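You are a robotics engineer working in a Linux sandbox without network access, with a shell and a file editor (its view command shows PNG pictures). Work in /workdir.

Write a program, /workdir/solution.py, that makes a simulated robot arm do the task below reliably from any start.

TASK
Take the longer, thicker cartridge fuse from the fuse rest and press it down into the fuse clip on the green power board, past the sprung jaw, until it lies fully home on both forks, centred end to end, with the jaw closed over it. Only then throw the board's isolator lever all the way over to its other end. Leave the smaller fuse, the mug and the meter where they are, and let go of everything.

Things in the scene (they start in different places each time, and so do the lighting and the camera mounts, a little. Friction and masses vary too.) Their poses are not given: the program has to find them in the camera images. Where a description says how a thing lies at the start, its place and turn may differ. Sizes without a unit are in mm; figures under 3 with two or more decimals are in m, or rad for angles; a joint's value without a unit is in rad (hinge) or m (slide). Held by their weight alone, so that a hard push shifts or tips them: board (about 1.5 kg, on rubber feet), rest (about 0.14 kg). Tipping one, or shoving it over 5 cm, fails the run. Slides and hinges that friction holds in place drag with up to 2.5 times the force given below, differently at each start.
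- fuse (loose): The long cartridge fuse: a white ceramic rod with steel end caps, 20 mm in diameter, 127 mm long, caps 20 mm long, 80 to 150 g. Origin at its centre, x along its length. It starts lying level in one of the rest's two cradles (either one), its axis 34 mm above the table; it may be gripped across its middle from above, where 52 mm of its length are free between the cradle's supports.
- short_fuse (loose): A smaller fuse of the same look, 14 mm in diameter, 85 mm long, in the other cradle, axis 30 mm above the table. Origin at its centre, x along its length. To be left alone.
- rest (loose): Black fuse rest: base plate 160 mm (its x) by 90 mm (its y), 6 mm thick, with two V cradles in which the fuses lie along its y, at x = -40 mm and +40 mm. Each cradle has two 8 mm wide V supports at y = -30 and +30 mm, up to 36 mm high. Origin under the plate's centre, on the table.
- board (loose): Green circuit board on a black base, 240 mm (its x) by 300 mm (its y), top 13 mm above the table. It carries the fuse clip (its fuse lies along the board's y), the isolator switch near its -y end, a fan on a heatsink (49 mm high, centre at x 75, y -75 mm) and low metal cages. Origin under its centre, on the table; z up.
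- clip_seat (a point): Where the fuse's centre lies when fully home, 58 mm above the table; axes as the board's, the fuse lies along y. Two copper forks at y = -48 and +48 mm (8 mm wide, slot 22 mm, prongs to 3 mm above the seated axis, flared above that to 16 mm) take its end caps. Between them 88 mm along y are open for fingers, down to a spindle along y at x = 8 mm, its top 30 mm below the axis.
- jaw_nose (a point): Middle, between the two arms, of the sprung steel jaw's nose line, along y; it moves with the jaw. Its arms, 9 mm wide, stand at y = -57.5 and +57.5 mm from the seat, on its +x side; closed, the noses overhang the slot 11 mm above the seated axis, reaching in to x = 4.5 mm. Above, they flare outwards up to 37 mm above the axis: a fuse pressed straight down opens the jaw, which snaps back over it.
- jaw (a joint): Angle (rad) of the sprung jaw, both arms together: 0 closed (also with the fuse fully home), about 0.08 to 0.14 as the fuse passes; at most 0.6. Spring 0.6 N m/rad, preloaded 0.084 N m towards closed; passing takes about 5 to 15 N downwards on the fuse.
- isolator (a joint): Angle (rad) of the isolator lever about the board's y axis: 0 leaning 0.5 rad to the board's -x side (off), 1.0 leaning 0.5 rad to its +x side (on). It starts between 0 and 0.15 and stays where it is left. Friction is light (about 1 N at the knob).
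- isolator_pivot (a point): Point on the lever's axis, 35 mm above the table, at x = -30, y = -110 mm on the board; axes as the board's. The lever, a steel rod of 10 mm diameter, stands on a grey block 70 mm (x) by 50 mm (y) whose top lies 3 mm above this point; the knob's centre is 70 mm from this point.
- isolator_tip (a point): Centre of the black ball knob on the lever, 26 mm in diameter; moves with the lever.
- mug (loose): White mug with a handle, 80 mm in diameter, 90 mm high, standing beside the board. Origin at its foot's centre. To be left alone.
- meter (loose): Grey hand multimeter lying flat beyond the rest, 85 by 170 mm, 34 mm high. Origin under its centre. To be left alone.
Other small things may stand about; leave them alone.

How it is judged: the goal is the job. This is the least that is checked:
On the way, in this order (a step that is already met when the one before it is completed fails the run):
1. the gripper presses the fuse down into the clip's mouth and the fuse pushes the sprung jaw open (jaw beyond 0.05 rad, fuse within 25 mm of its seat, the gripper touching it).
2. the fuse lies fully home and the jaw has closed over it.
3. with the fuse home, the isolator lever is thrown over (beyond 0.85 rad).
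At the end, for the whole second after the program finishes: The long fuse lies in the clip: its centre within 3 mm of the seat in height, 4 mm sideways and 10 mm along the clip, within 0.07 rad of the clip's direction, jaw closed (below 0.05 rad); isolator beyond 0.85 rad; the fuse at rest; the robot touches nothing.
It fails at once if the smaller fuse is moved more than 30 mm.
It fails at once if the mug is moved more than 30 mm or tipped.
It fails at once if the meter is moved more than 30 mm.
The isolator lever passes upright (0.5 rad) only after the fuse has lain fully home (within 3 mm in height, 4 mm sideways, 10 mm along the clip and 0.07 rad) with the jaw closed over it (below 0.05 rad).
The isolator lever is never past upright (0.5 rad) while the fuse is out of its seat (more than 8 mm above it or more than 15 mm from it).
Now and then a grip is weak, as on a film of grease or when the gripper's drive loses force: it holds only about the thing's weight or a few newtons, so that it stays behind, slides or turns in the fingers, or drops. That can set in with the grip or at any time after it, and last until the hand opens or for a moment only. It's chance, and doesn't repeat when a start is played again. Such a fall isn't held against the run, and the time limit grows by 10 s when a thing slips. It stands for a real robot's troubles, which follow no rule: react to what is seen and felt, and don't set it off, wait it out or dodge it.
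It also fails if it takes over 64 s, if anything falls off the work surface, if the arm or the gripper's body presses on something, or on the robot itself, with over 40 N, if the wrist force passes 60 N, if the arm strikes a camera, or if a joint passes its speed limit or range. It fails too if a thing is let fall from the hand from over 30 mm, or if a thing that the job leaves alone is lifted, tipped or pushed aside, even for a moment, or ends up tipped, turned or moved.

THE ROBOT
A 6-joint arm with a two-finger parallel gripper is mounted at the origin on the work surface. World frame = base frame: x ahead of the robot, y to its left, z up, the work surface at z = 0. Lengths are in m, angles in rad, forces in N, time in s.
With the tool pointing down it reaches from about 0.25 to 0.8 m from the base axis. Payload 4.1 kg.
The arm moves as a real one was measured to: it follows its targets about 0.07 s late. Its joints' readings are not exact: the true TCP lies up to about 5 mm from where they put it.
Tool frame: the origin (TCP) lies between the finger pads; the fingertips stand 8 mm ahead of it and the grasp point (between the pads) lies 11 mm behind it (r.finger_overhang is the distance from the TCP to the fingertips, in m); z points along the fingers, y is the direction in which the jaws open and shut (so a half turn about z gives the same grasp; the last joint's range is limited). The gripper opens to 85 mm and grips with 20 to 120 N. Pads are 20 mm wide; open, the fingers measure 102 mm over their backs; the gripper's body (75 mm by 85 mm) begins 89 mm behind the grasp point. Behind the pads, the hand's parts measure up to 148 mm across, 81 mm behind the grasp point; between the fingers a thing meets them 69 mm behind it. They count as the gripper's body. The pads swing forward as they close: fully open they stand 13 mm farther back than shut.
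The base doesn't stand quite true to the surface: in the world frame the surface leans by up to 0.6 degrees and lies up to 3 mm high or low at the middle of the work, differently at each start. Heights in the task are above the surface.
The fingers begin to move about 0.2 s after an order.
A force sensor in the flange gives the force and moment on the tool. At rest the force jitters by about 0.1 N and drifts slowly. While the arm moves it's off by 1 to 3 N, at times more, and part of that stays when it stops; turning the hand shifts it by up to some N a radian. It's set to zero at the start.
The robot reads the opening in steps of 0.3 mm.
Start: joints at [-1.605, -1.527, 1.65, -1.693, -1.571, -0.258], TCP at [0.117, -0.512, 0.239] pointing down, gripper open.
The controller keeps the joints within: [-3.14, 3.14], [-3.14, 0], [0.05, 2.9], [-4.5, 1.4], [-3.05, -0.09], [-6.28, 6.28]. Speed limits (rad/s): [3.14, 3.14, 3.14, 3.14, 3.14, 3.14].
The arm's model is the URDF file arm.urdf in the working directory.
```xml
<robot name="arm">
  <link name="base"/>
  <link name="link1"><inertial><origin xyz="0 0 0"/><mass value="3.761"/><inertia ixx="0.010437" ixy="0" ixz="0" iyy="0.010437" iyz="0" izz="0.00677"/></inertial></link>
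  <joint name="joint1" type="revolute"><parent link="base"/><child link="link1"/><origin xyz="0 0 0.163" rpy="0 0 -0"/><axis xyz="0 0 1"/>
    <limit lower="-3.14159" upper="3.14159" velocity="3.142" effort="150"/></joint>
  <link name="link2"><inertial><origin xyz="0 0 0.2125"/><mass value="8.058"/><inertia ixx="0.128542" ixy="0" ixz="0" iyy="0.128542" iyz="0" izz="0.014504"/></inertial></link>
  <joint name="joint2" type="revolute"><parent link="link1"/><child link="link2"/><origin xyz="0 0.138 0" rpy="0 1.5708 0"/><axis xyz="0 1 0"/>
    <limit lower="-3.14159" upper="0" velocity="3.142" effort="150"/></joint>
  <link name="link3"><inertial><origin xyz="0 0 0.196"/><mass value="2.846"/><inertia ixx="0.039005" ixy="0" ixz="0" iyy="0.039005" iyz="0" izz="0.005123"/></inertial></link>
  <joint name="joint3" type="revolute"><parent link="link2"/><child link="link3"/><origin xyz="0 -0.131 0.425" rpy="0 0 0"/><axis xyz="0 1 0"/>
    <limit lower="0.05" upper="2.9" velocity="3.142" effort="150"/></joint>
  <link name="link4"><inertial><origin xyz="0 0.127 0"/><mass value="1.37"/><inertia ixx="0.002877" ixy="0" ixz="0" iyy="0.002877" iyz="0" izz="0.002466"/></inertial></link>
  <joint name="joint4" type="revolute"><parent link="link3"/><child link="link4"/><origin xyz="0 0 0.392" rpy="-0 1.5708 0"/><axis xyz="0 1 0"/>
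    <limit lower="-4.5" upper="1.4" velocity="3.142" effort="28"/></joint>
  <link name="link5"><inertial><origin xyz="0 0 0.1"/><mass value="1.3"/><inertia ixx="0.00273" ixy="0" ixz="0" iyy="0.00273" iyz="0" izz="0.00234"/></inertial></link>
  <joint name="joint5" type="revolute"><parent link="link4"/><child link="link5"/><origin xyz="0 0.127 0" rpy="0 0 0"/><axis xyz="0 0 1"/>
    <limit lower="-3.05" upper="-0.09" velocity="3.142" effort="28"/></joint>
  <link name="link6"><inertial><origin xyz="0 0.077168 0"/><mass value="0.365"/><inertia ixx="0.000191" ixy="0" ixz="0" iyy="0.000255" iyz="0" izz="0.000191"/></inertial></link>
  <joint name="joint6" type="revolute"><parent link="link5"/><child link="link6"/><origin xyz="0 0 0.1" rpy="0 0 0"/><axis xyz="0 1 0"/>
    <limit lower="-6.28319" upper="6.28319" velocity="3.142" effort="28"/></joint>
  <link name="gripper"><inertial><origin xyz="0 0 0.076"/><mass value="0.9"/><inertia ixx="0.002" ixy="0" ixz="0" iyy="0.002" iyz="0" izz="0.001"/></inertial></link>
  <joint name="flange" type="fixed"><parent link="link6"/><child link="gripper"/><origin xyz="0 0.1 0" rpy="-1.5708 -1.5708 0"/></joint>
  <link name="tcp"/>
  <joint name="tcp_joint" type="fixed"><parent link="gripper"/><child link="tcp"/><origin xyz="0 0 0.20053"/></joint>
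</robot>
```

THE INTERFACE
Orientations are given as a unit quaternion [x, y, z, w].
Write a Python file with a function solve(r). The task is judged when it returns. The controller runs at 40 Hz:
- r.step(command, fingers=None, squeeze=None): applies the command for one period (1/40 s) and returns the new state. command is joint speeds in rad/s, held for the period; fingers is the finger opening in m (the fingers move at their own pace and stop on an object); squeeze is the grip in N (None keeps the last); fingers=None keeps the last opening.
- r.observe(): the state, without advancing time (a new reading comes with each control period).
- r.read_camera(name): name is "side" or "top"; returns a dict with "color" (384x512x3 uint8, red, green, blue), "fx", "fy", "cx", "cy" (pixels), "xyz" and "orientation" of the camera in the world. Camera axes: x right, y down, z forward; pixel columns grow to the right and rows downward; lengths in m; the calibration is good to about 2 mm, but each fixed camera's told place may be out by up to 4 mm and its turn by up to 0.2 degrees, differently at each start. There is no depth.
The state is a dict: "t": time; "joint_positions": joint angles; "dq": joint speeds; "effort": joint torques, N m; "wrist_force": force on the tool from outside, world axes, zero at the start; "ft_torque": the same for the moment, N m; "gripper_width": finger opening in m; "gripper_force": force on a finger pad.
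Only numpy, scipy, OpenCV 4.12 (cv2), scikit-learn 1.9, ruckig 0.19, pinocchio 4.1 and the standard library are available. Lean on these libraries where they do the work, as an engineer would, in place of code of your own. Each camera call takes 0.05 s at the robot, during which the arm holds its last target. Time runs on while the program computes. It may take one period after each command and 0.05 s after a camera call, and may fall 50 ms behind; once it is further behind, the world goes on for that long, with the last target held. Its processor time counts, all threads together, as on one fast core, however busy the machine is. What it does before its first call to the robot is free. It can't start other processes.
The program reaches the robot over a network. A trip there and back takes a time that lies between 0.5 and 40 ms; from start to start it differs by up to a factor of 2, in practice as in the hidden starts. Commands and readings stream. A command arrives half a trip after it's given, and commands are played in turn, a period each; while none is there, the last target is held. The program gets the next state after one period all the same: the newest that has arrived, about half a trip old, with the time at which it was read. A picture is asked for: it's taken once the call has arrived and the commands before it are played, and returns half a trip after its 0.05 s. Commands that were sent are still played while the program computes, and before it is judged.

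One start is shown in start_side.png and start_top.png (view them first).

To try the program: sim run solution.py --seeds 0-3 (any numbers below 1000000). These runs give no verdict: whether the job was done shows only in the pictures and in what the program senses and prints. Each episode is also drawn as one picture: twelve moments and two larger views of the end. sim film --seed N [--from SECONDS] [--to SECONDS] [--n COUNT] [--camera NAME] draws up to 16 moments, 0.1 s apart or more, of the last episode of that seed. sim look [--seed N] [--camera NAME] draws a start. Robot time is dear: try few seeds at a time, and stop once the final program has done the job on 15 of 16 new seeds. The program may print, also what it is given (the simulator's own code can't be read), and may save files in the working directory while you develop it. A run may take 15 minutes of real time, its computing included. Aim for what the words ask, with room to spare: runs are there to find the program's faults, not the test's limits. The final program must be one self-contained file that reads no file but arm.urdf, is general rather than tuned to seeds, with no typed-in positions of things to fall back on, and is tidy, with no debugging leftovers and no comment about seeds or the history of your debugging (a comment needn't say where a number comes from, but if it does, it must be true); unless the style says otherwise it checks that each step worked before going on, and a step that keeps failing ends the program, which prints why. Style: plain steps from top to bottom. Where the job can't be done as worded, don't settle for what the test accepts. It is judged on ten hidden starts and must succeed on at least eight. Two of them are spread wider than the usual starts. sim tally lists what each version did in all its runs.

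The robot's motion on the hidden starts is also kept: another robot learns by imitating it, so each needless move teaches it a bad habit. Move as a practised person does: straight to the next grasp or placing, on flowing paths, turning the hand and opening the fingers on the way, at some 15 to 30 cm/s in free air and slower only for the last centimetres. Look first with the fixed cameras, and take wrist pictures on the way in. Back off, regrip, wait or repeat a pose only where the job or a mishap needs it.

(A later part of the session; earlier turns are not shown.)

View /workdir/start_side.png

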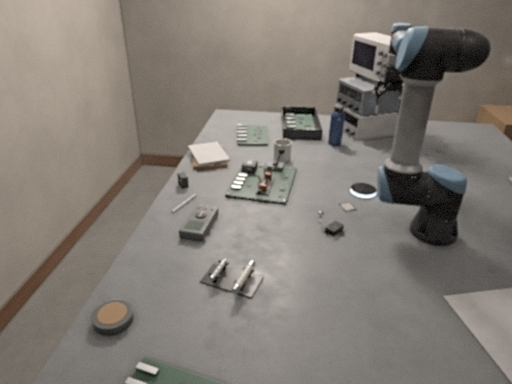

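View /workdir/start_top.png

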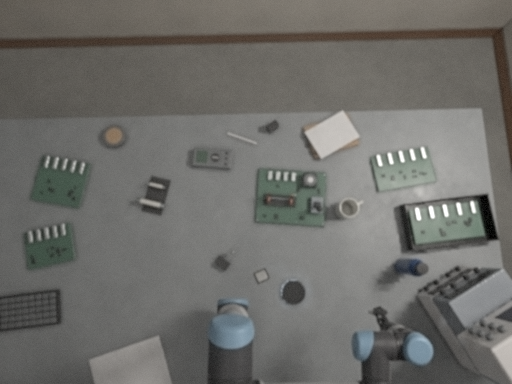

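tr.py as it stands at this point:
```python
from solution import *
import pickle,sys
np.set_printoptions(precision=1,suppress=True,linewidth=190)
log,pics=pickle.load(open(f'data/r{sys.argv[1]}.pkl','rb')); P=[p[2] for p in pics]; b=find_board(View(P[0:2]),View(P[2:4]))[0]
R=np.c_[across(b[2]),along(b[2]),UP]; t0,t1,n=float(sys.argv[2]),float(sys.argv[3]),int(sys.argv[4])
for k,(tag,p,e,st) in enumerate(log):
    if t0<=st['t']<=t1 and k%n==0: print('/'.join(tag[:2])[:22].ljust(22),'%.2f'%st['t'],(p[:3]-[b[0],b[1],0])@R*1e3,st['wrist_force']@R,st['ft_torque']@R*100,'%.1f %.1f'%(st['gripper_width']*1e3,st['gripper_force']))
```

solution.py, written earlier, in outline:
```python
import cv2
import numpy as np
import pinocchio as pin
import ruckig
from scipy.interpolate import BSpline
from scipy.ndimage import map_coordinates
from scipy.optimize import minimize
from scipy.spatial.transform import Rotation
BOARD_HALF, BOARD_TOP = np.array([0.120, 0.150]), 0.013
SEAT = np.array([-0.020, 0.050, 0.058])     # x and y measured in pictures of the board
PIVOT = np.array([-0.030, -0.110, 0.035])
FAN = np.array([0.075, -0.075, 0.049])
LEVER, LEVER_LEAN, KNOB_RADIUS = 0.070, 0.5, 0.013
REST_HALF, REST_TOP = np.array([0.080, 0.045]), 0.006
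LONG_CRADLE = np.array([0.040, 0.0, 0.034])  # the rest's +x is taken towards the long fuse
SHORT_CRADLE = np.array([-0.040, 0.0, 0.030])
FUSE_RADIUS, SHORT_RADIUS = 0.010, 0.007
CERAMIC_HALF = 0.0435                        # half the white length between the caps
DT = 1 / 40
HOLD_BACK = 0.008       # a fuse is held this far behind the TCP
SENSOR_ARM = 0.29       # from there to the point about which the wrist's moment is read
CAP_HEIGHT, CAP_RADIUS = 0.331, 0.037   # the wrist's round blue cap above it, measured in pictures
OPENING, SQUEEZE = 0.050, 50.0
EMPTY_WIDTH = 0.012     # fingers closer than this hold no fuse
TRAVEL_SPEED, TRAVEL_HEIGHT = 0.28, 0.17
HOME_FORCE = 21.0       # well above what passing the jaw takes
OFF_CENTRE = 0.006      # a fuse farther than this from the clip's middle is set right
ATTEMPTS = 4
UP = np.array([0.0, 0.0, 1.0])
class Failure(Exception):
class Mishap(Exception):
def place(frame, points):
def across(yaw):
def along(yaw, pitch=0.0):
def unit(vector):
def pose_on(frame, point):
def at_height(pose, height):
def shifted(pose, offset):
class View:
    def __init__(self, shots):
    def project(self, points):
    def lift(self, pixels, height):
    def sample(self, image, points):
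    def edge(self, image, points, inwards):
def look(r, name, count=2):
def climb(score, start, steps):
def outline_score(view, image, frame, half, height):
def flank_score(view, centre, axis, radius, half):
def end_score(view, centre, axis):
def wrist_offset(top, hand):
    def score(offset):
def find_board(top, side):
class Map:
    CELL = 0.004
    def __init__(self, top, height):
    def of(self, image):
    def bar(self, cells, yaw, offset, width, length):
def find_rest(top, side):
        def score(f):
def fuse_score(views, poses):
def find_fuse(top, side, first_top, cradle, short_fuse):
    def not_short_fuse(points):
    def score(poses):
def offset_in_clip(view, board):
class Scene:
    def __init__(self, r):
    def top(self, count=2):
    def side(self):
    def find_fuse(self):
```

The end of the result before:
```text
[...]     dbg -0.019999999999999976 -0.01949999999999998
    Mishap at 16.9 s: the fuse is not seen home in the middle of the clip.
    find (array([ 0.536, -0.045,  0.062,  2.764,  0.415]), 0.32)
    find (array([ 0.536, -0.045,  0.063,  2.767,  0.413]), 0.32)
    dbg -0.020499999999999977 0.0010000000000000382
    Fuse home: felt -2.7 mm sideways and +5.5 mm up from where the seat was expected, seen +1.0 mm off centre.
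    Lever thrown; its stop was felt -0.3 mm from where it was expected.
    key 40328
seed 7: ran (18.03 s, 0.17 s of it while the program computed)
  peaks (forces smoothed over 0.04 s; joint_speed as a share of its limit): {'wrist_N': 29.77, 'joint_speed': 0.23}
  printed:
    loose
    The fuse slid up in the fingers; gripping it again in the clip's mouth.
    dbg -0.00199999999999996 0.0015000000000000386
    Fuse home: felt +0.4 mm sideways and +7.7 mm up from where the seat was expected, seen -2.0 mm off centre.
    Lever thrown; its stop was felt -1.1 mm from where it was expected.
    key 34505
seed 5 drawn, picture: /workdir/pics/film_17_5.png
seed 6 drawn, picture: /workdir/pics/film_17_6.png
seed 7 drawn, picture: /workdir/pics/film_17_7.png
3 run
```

```bash
cd /workdir; ls data; python - <<'E'
import pickle
log,pics=pickle.load(open('data/r40328.pkl','rb')); pickle.dump((log,pics[1:] if 0 else pics),open('data/r40328.pkl','wb')); print([(p[0],p[1]) for p in pics])
E
python tr.py 40328 7 31 8; sim film --seed 5 --from 6.2 --to 12 --n 12; sim film --seed 6 --from 7 --to 33 --n 16
```

View /workdir/pics/film_17_5.png

View /workdir/pics/film_17_6.png

```text
e0.pkl
e1.pkl
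poses.json
r34505.pkl
r36197.pkl
r36230.pkl
r36506.pkl
r36819.pkl
r40328.pkl
s0.pkl
s1.pkl
s2.pkl
s3.pkl
s4.pkl
s5.pkl
s6.pkl
s7.pkl
[('top', 0), ('top', 0), ('side', 0), ('side', 0), ('top', 170), ('top', 334), ('top', 334), ('side', 334), ('side', 334), ('top', 334), ('top', 334), ('side', 334), ('side', 334), ('side', 626), ('side', 626), ('top', 626), ('top', 626), ('top', 693), ('top', 693), ('side', 693), ('side', 693), ('top', 693), ('top', 693), ('side', 693), ('side', 693), ('top', 913), ('side', 1079), ('side', 1079), ('top', 1079), ('top', 1079), ('top', 1184), ('top', 1184), ('side', 1184), ('side', 1184)]
move/carry_to_clip     7.11 [-20.   50.1 122.3] [-0.3 -0.4  0.5] [-5.  -0.9  1.3] 9.2 0.0
move/search            7.31 [-20.   50.  121.9] [ 0.7 -0.1  0.2] [ 1.4 -2.3 -0.4] 0.0 0.0
move/search            7.51 [-22.6  43.1 143.3] [ 1.   0.3 -1. ] [15.5 -8.7 -1.1] 17.1 0.0
move/search            7.71 [-37.6   2.6 166.4] [0.7 1.  1. ] [ 8.7 -5.4 -1.6] 47.0 0.0
move/search            7.91 [-56.4 -47.9 181.4] [ 0.3 -0.6  0.4] [ 0.3 -2.7 -0.6] 50.0 0.0
move/search            8.11 [-75.5 -99.3 192.9] [ 0.5 -0.9  0.2] [-1.1 -3.1 -1.1] 50.0 0.0
move/search            8.31 [ -92.9 -146.3  201.9] [ 0.6 -1.7 -0.1] [-6.6 -0.8 -2.2] 50.0 0.0
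move/search            8.51 [-104.5 -177.5  207.4] [ 0.3 -0.1  0.2] [-5.6  0.  -1.1] 50.0 0.0
move/search            8.71 [-109.9 -192.   209.8] [ 0.7 -0.9  1.6] [-6.7  0.9 -1.5] 50.0 0.0
move/reach_by_feel     9.69 [-110.2 -192.9  209.9] [ 0.5 -0.5  0.1] [-1.8 -1.4  0.3] 50.0 0.0
move/reach_by_feel     9.89 [-104.9 -177.5  207.5] [-0.1 -0.7  0. ] [-11.7   1.1   1.2] 50.0 0.0
move/reach_by_feel     10.09 [ -90.7 -136.6  200.6] [-0.5 -0.8  1.3] [-9.2  1.8  0.4] 50.0 0.0
move/reach_by_feel     10.29 [-72.6 -84.6 190.4] [ 0.7 -1.3  0.2] [ 0.3 -0.9  3. ] 50.0 0.0
move/reach_by_feel     10.49 [-54.8 -33.1 177.9] [-0.3  0.7 -0.3] [-1.6 -2.5  1.5] 50.0 0.0
move/reach_by_feel     10.69 [-37.3  17.2 160.5] [ 0.6 -2.3  0. ] [ 2.4 -0.6  2. ] 50.0 0.0
move/reach_by_feel     10.89 [-24.   55.4 135.4] [ 0.8 -0.4  1.4] [10.7 -6.5  1.6] 50.0 0.0
move/reach_by_feel     11.09 [-20.1  66.7 108.4] [0.  0.4 0.4] [ 8.  -4.7  1.1] 50.0 0.0
move/reach_by_feel     11.29 [-20.   67.1  96.1] [ 0.2 -0.9  0.3] [ 0.7 -1.4  0.8] 50.0 0.0
move/feel_down         11.49 [-20.   67.1  91.3] [ 0.7 -0.5  0.8] [ 0.1 -2.4 -0. ] 50.0 0.0
move/feel_down         11.69 [-20.   67.1  86.3] [ 1.4 -0.9  0.6] [ 0.5 -2.   0.3] 50.0 0.0
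move/feel_down         11.89 [-20.   67.1  81.3] [ 0.2 -0.6  0.4] [ 1.  -1.7  0.7] 50.0 0.0
move/feel_down         12.09 [-20.   67.1  76.3] [ 0.5 -0.8  0.4] [-0.4 -1.6  1.1] 50.0 0.0
move/feel_down         12.29 [-20.   67.1  71.4] [ 0.7 -1.2  0.6] [ 0.7 -1.9  0.1] 50.0 0.0
wait/close             12.49 [-20.   67.1  70.7] [ 0.7 -0.7  0.8] [ 1.7 -0.9  0.7] 50.0 0.0
wait/close             12.69 [-20.   67.1  70.7] [ 0.7 -0.7  0.6] [ 0.6 -1.6  0.8] 36.5 0.0
wait/close             12.89 [-20.   67.1  70.7] [-2.5 -0.4  0.8] [-2.4 90.7  7. ] 15.8 51.2
move/centre_in_clip    13.09 [-20.   64.   70.7] [-2.1  0.8  0.7] [36.9 86.3  6.9] 15.8 51.2
move/centre_in_clip    13.29 [-20.   58.   70.7] [-2.5  0.2  0.7] [31.9 93.2  9.5] 15.8 51.3
move/centre_in_clip    13.49 [-20.   52.   70.7] [-2.3  1.   0.3] [29.1 84.   3.1] 15.8 51.2
press/press_home       13.69 [-20.   50.   69.9] [-1.1 -0.1  0.2] [14.9 46.1 -6.9] 15.8 51.1
press/press_home       13.89 [-20.   50.   66.2] [-3.1  2.  10.9] [ 39.6 123.5 -22.1] 15.8 52.2
press/press_home       14.09 [-20.   50.   63.8] [-3.6  4.5 14.7] [ 82.7 124.7 -24. ] 15.8 52.8
press/press_home       14.29 [-20.   50.   61.7] [-3.1  5.5 15.3] [114.1 111.6 -23.4] 15.8 53.0
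press/press_home       14.49 [-20.   50.   59.7] [-3.7  4.6 17.9] [ 88.7 134.2 -24.5] 15.8 53.4
press/press_home       14.69 [-20.   50.   58.1] [-4.1  3.1 19.5] [ 48.3 147.3 -27. ] 15.8 53.8
press/press_home       14.89 [-20.   50.   56.6] [-5.5  3.7 22.4] [ 54.5 177.3 -28.8] 15.8 54.3
wait/open              15.09 [-20.   50.   56.6] [-6.8  3.8 25.1] [ 59.4 226.4 -29.8] 15.8 54.5
move/do_job            15.29 [-20.   50.   56.7] [ 0.7 -0.6  0.7] [ 1.2 -1.3 -0. ] 44.1 0.0
move/do_job            15.49 [-20.   50.   69.8] [ 0.4 -0.8 -1.4] [ 0.1 -2.6  0.3] 50.0 0.0
move/do_job            15.69 [-20.4  48.5 110.5] [ 1.1  0.2 -0.8] [ 2.5 -5.2 -1.1] 50.0 0.0
move/do_job            15.89 [-26.6  22.5 156.3] [ 1.   0.7 -0. ] [21.1 -9.2  0.1] 50.0 0.0
move/do_job            16.09 [-39.2 -30.5 167.1] [-0.7  1.1  1.6] [ 2.2 -0.6 -1.2] 50.0 0.0
move/do_job            16.29 [-52.  -83.9 160.7] [ 0.2 -2.4 -0. ] [-4.6 -1.6 -0.9] 50.0 0.0
move/do_job            16.49 [ -57.9 -108.8  129.4] [ 1.1 -1.   0.1] [-18.6  -0.2  -1.6] 50.0 0.0
move/do_job            16.69 [ -58.2 -110.   104.3] [ 1.6 -1.1 -1. ] [-2.7 -3.7  0.4] 50.0 0.0
move/do_job            16.89 [ -58.2 -110.    97. ] [ 1.   0.1 -0. ] [ 0.9 -2.5 -0.4] 50.0 0.0
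move/search            17.29 [ -58.2 -110.   102.1] [-0.4 -0.2 -1.1] [-0.5 -2.8  0.1] 50.0 0.0
move/search            17.49 [ -62.5 -116.2  131. ] [ 3.1  1.  -0.7] [ 11.6 -12.1  -0.8] 50.0 0.0
move/search            17.69 [ -86.4 -151.6  161.6] [ 0.2  1.1 -1. ] [ 5.  -6.1 -0.1] 50.0 0.0
move/search            17.89 [-116.  -195.4  179.7] [ 2.4 -0.8  1.2] [ 1.3 -3.7 -2.4] 50.0 0.0
move/search            18.09 [-146.6 -240.5  192.7] [ 1.6 -0.3 -0.2] [ 0.5 -3.4 -2.3] 50.0 0.0
move/search            18.29 [-173.9 -280.9  202.2] [ 1. -1.  0.] [-7.   1.9 -0.8] 50.0 0.0
move/search            18.49 [-191.6 -307.1  207.6] [ 0.3 -0.2  0.4] [-6.2  2.2 -0.6] 50.0 0.0
move/search            18.69 [-199.4 -318.6  209.9] [ 1.  -0.7  0.6] [-5.9  0.7 -2.4] 50.0 0.0
move/reach_by_feel     19.44 [-199.4 -318.4  209.9] [ 0.6 -0.9  0.3] [-4.6  0.1 -0.5] 50.0 0.0
move/reach_by_feel     19.64 [-190.9 -301.8  208. ] [-0.  -1.1  0.4] [-11.9   2.7   1.4] 50.0 0.0
move/reach_by_feel     19.84 [-170.6 -262.5  203.1] [ 1.3 -0.8 -1.1] [-0.5  2.1  0.1] 50.0 0.0
move/reach_by_feel     20.04 [-146.5 -215.6  196.7] [0.8 0.3 1.3] [16.9 -5.2 -0.1] 50.0 0.0
move/reach_by_feel     20.24 [-122.4 -168.8  189.4] [ 1.1 -0.9  0.5] [24.8 -5.9  0.4] 50.0 0.0
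move/reach_by_feel     20.44 [ -98.3 -122.1  180.8] [1.5 0.  0.5] [30.9 -9.5  1.5] 50.0 0.0
move/reach_by_feel     20.64 [-74.4 -75.8 170.3] [ 0.2 -1.4  0.5] [ 40.  -13.4   1.4] 50.0 0.0
move/reach_by_feel     20.84 [-50.9 -30.1 156.2] [ 0.1 -2.8  0.7] [ 45.6 -18.    2.6] 50.0 0.0
move/reach_by_feel     21.04 [-30.1  10.2 135.1] [ 0.9 -3.  -0.7] [ 60.6 -26.7   3.8] 50.0 0.0
move/reach_by_feel     21.24 [-20.7  28.6 107.7] [ 1.5  0.3 -1.1] [ 71.9 -32.3   3.2] 50.0 0.0
move/reach_by_feel     21.44 [-19.9  30.1  90.1] [ 1.7 -1.5 -0.7] [ 62.4 -27.    2.4] 50.0 0.0
move/feel_down         21.64 [-19.9  30.1  85.1] [ 1.5 -1.6 -0.3] [ 59.7 -28.    1.6] 50.0 0.0
move/feel_down         21.84 [-19.9  30.1  80.1] [ 1.2 -1.5 -0.5] [ 59.  -27.6   1.5] 50.0 0.0
move/feel_down         22.04 [-19.9  30.1  75.1] [ 0.8 -1.7 -0.8] [ 59.8 -24.8   2.4] 50.0 0.0
move/feel_down         22.24 [-19.9  30.1  70.1] [ 0.7 -1.8 -0.2] [ 59.8 -24.3   2.3] 50.0 0.0
move/feel_down         22.44 [-19.9  30.1  65.1] [ 0.7 -1.9 -0.7] [ 59.  -26.8   2.3] 50.0 0.0
move/feel_down         22.64 [-19.9  30.1  60.1] [ 1.  -1.2 -1.4] [ 59.4 -28.    1.1] 50.0 0.0
wait/close             22.84 [-19.9  30.1  57.6] [ 1.  -1.2 -0.6] [ 61.8 -24.3   1.7] 50.0 0.0
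wait/close             23.04 [-19.9  30.1  57.6] [ 1.  -1.7 -0.3] [ 61.1 -24.9   2.1] 47.7 0.0
wait/close             23.24 [-19.9  30.1  57.6] [ 9.9 -4.  -0.2] [   6.4 -255.6  140.2] 18.4 39.4
move/carry_to_clip     23.44 [-19.9  30.1  59.5] [ 7.6 -3.2 -2.6] [  50.  -213.1  108.3] 17.8 46.3
move/carry_to_clip     23.64 [-19.9  30.2  82.9] [-0.1 -0.9 -2.1] [ 87.   19.9 -31.1] 17.4 44.7
move/carry_to_clip     23.84 [-19.9  30.9 131.9] [ 0.3 -0.6 -2.4] [ 70.5 -32.9   1.7] 17.4 45.4
move/carry_to_clip     24.04 [-19.9  37.  164.8] [ 1.9 -0.9 -0.8] [ 50.3 -17.9   0.6] 17.4 45.5
move/carry_to_clip     24.24 [-20.   45.2 165.3] [ 0.7 -1.5 -0.6] [24.8 -5.3  0.5] 17.4 45.5
move/carry_to_clip     24.44 [-20.   49.8 141.9] [ 0.1 -0.6 -0.8] [-1.8 -4.   0.4] 17.4 45.5
move/carry_to_clip     24.64 [-20.   50.  118.7] [ 0.5  0.5 -0.6] [ 0.1 -3.2 -0.8] 17.4 45.5
move/carry_to_clip     24.84 [-20.  50. 113.] [-0.7 -0.3  0.3] [-8.4 37.2 -7.8] 17.4 44.4
press/press_home       25.09 [-20.2  50.4 105.5] [-0.2  0.1  0.9] [-14.9  47.3 -12. ] 17.4 44.3
press/press_home       25.29 [-20.   50.1  95.5] [-1.6 -0.3  2.2] [-20.6  69.4 -15.7] 16.8 47.0
press/press_home       25.49 [-20.  50.  90.] [-2.4 -1.5  4.4] [-49.6  91.  -18.3] 16.4 48.0
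press/press_home       25.69 [-20.  50.  86.] [-3.5 -0.8  1.9] [-27.3 123.4 -24.3] 16.4 48.0
press/press_home       25.89 [-20.  50.  82.] [-5.4 -0.4  1.7] [-13.2 175.1 -31.9] 16.4 48.1
press/press_home       26.09 [-21.8  50.   78. ] [-8.3 -1.3  2.3] [-28.2 262.5 -44.1] 16.4 48.2
press/press_home       26.29 [-22.2  50.   74. ] [-3.8 -0.4 -1.9] [ 16.6 134.6 -22.3] 16.4 48.3
press/press_home       26.49 [-23.2  50.   70. ] [-5.8  0.1  6. ] [  2.4 180.9  -0.8] 16.4 49.6
press/press_home       26.69 [-23.5  50.   66.6] [-1.9  1.  10.7] [-20.   86.   15.6] 16.4 49.8
press/press_home       26.89 [-23.5  50.   63.6] [-0.7  1.6  8.6] [ 2.8 45.6 18.1] 16.4 49.3
wait/open              27.09 [-23.4  50.   61.7] [-6.9  2.6 29.2] [ 46.2 226.3   0.8] 16.4 50.9
wait/open              27.29 [-23.4  50.   61.7] [ 0.5 -0.9  0.2] [0.2 1.4 0.3] 26.0 0.0
move/do_job            27.49 [-23.4  50.   63.6] [ 0.9 -0.6 -0.3] [ 0.6 -4.1 -1.4] 50.0 0.0
move/do_job            27.69 [-23.5  49.9  87. ] [ 0.7 -0.1 -1.8] [ 1.4 -1.9  0.4] 50.0 0.0
move/do_job            27.89 [-25.1  43.2 135.6] [ 0.5 -0.7 -0.8] [13.8 -3.3 -0. ] 50.0 0.0
move/do_job            28.09 [-35.6  -0.9 164.2] [0.7 1.7 1.8] [ 7.4 -4.1 -0.9] 50.0 0.0
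move/do_job            28.29 [-48.5 -55.2 166.4] [ 1.6 -0.8  1.2] [ 0.9 -3.9 -3. ] 50.0 0.0
move/do_job            28.49 [ -59.5 -101.5  149.1] [ 0.5 -0.6  2.1] [-15.5  -0.   -2.4] 50.0 0.0
move/do_job            28.69 [ -61.5 -109.8  115.8] [ 0.2 -0.4 -0.9] [-4.7  0.6  0.7] 50.0 0.0
move/do_job            28.89 [ -61.6 -110.    98.8] [ 0.4 -0.4 -0.4] [-1.1 -1.1  2.3] 50.0 0.0
move/throw_lever       29.29 [ -61.4 -110.    96.9] [ 0.5 -1.   0.3] [-2.4 -0.9  1.7] 50.0 0.0
move/throw_lever       29.49 [ -51.9 -110.    96. ] [ 0.1 -0.8  0.4] [-0.2  1.8  0.1] 50.0 0.0
move/throw_lever       29.69 [ -39.2 -110.   101.9] [-3.3 -0.6  3.8] [ 18.4 116.    0.3] 50.0 1.9
move/throw_lever       29.89 [ -25.8 -110.   106. ] [-2.3  0.4  2.5] [ 6.7 70.3  1.1] 50.0 1.1
move/throw_lever       30.09 [ -11.9 -110.   107.4] [-1.3 -0.6  1.3] [ 2.4 50.6  1.1] 50.0 0.8
move/throw_lever       30.29 [   1.5 -110.   106.1] [-1.  -0.3  2.3] [ 0.1 35.3  2. ] 50.0 0.6
move/throw_lever       30.49 [   5.7 -110.   105.3] [-1.  -0.4  1.6] [-1.  32.7 -0.2] 50.0 0.5
move/throw_lever       30.69 [   8.6 -110.   104.5] [-0.8  0.1  0.8] [-0.5 30.5 -0.5] 50.0 0.5
move/throw_lever       30.89 [  11.5 -110.   103.9] [-0.9 -0.7  0.7] [-2.1 37.4  0.9] 50.0 0.6
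picture: /workdir/pics/part_0_5.png
picture: /workdir/pics/part_1_6.png
```

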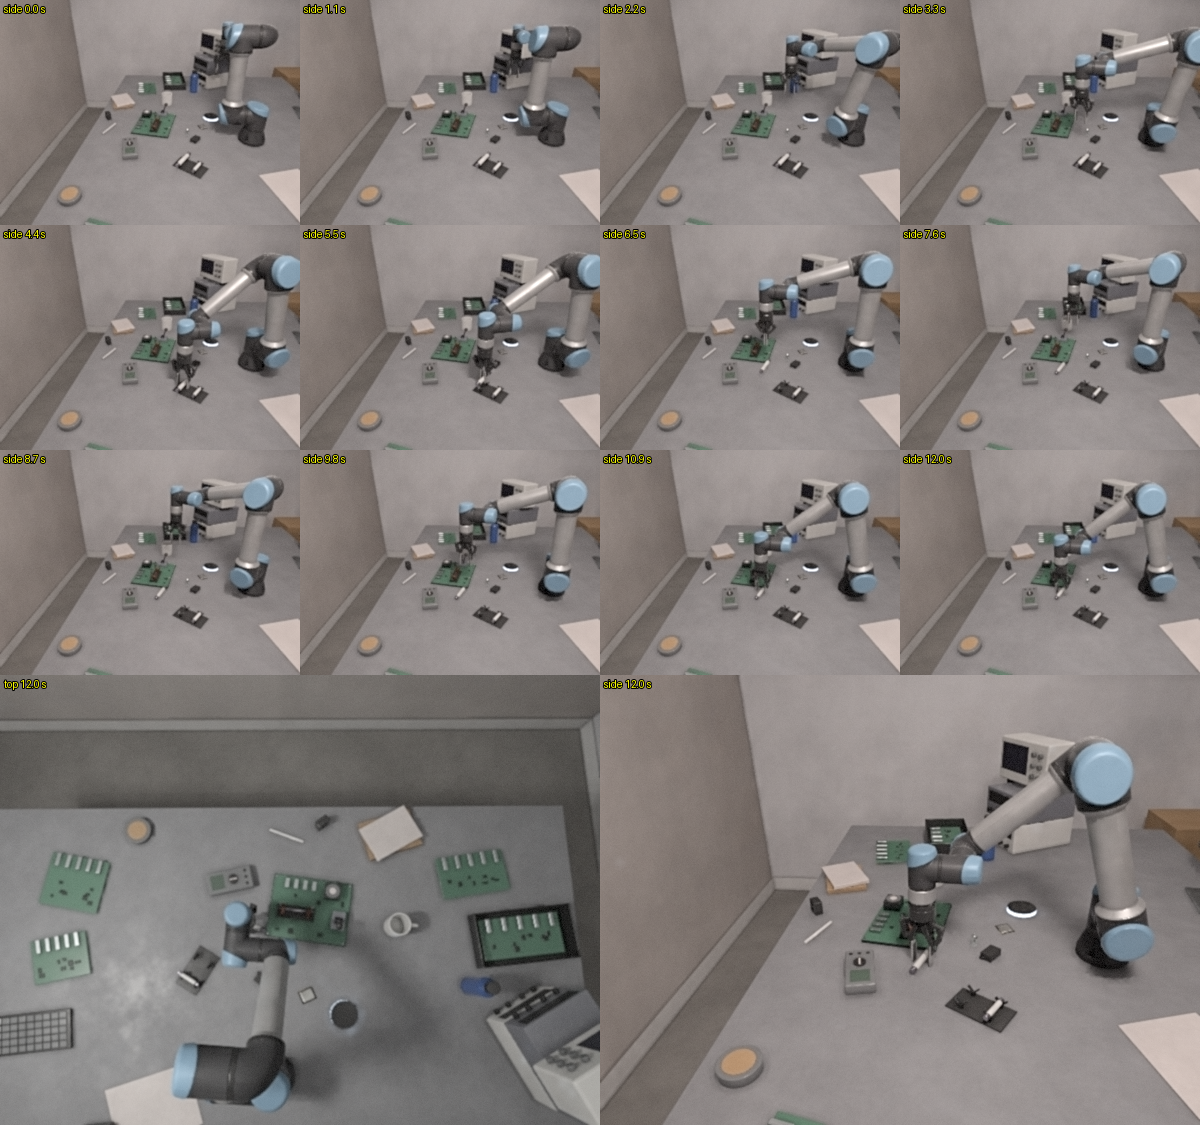

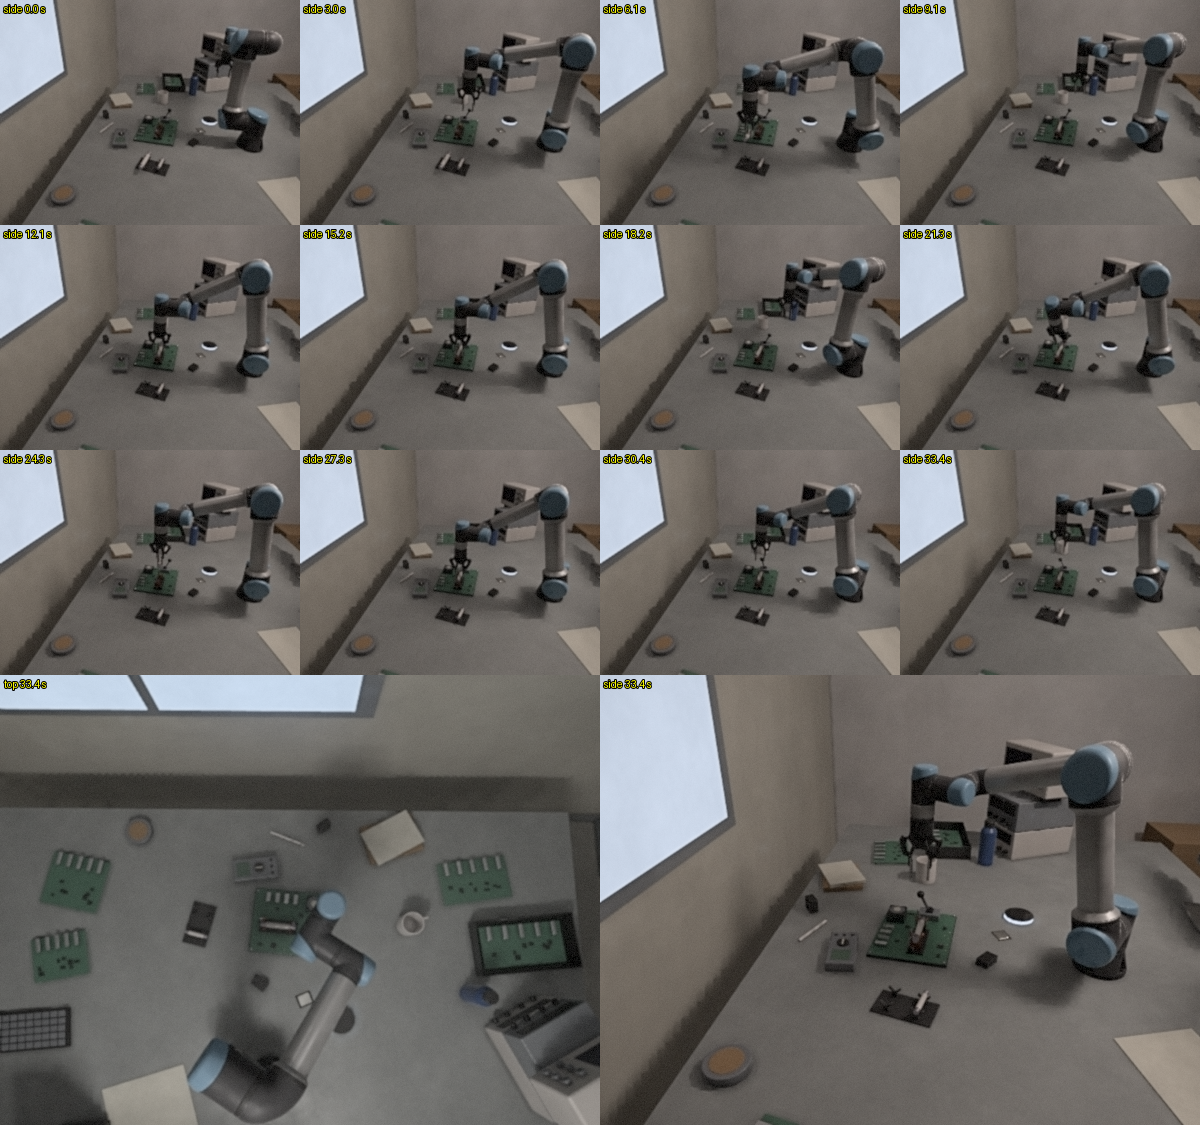

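```bash
cd /workdir; sim film --seed 5 --from 10.8 --to 11.97 --n 8 >/dev/null; cat > t8.py <<'E'
from solution import *
import pickle
log,pics=pickle.load(open('data/r40328.pkl','rb')); P=[p[2] for p in pics]; T,S=View(P[0:2]),View(P[2:4]); b=find_board(T,S); rows=[]
for it,js in ((0,2),(5,7),(15,13),(17,19),(28,26)):
    row=[]
    Y,X=np.meshgrid(np.arange(-100,100,.33),np.arange(30,-30,-.33))
    uv=T.project(place(b[0],SEAT+np.stack([X,Y,X*0+8],-1)/1e3)).astype('f4'); im=cv2.remap(cv2.addWeighted(P[it]['color'],.75,P[it+1]['color'],.75,0),uv,None,cv2.INTER_CUBIC)
    for y in (-63.5,-43.5,0,43.5,63.5): im[:35,int((y+100)/.33)]=(255,255,0)
    u=S.project(place(b[1],SEAT)).round().astype(int); s=cv2.resize(cv2.addWeighted(P[js]['color'],1,P[js+1]['color'],1,0)[u[1]-18:u[1]+18,u[0]-18:u[0]+18],(im.shape[0],)*2,interpolation=cv2.INTER_CUBIC)
    rows.append(np.hstack([im,s]))
cv2.imwrite('pics/t.png',np.vstack(rows)[...,::-1])
E
python t8.py; ls -t pics | head -3
```

View /workdir/pics/t.png

```text
t.png
part_2_5.png
part_1_6.png
```

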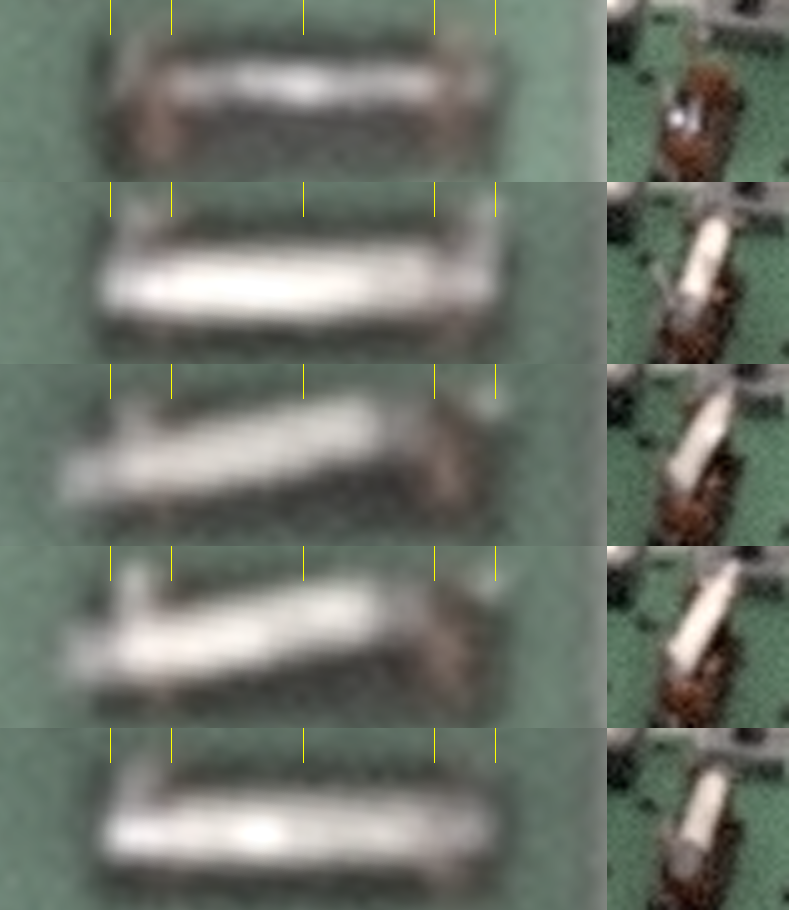

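View /workdir/pics/part_2_5.png

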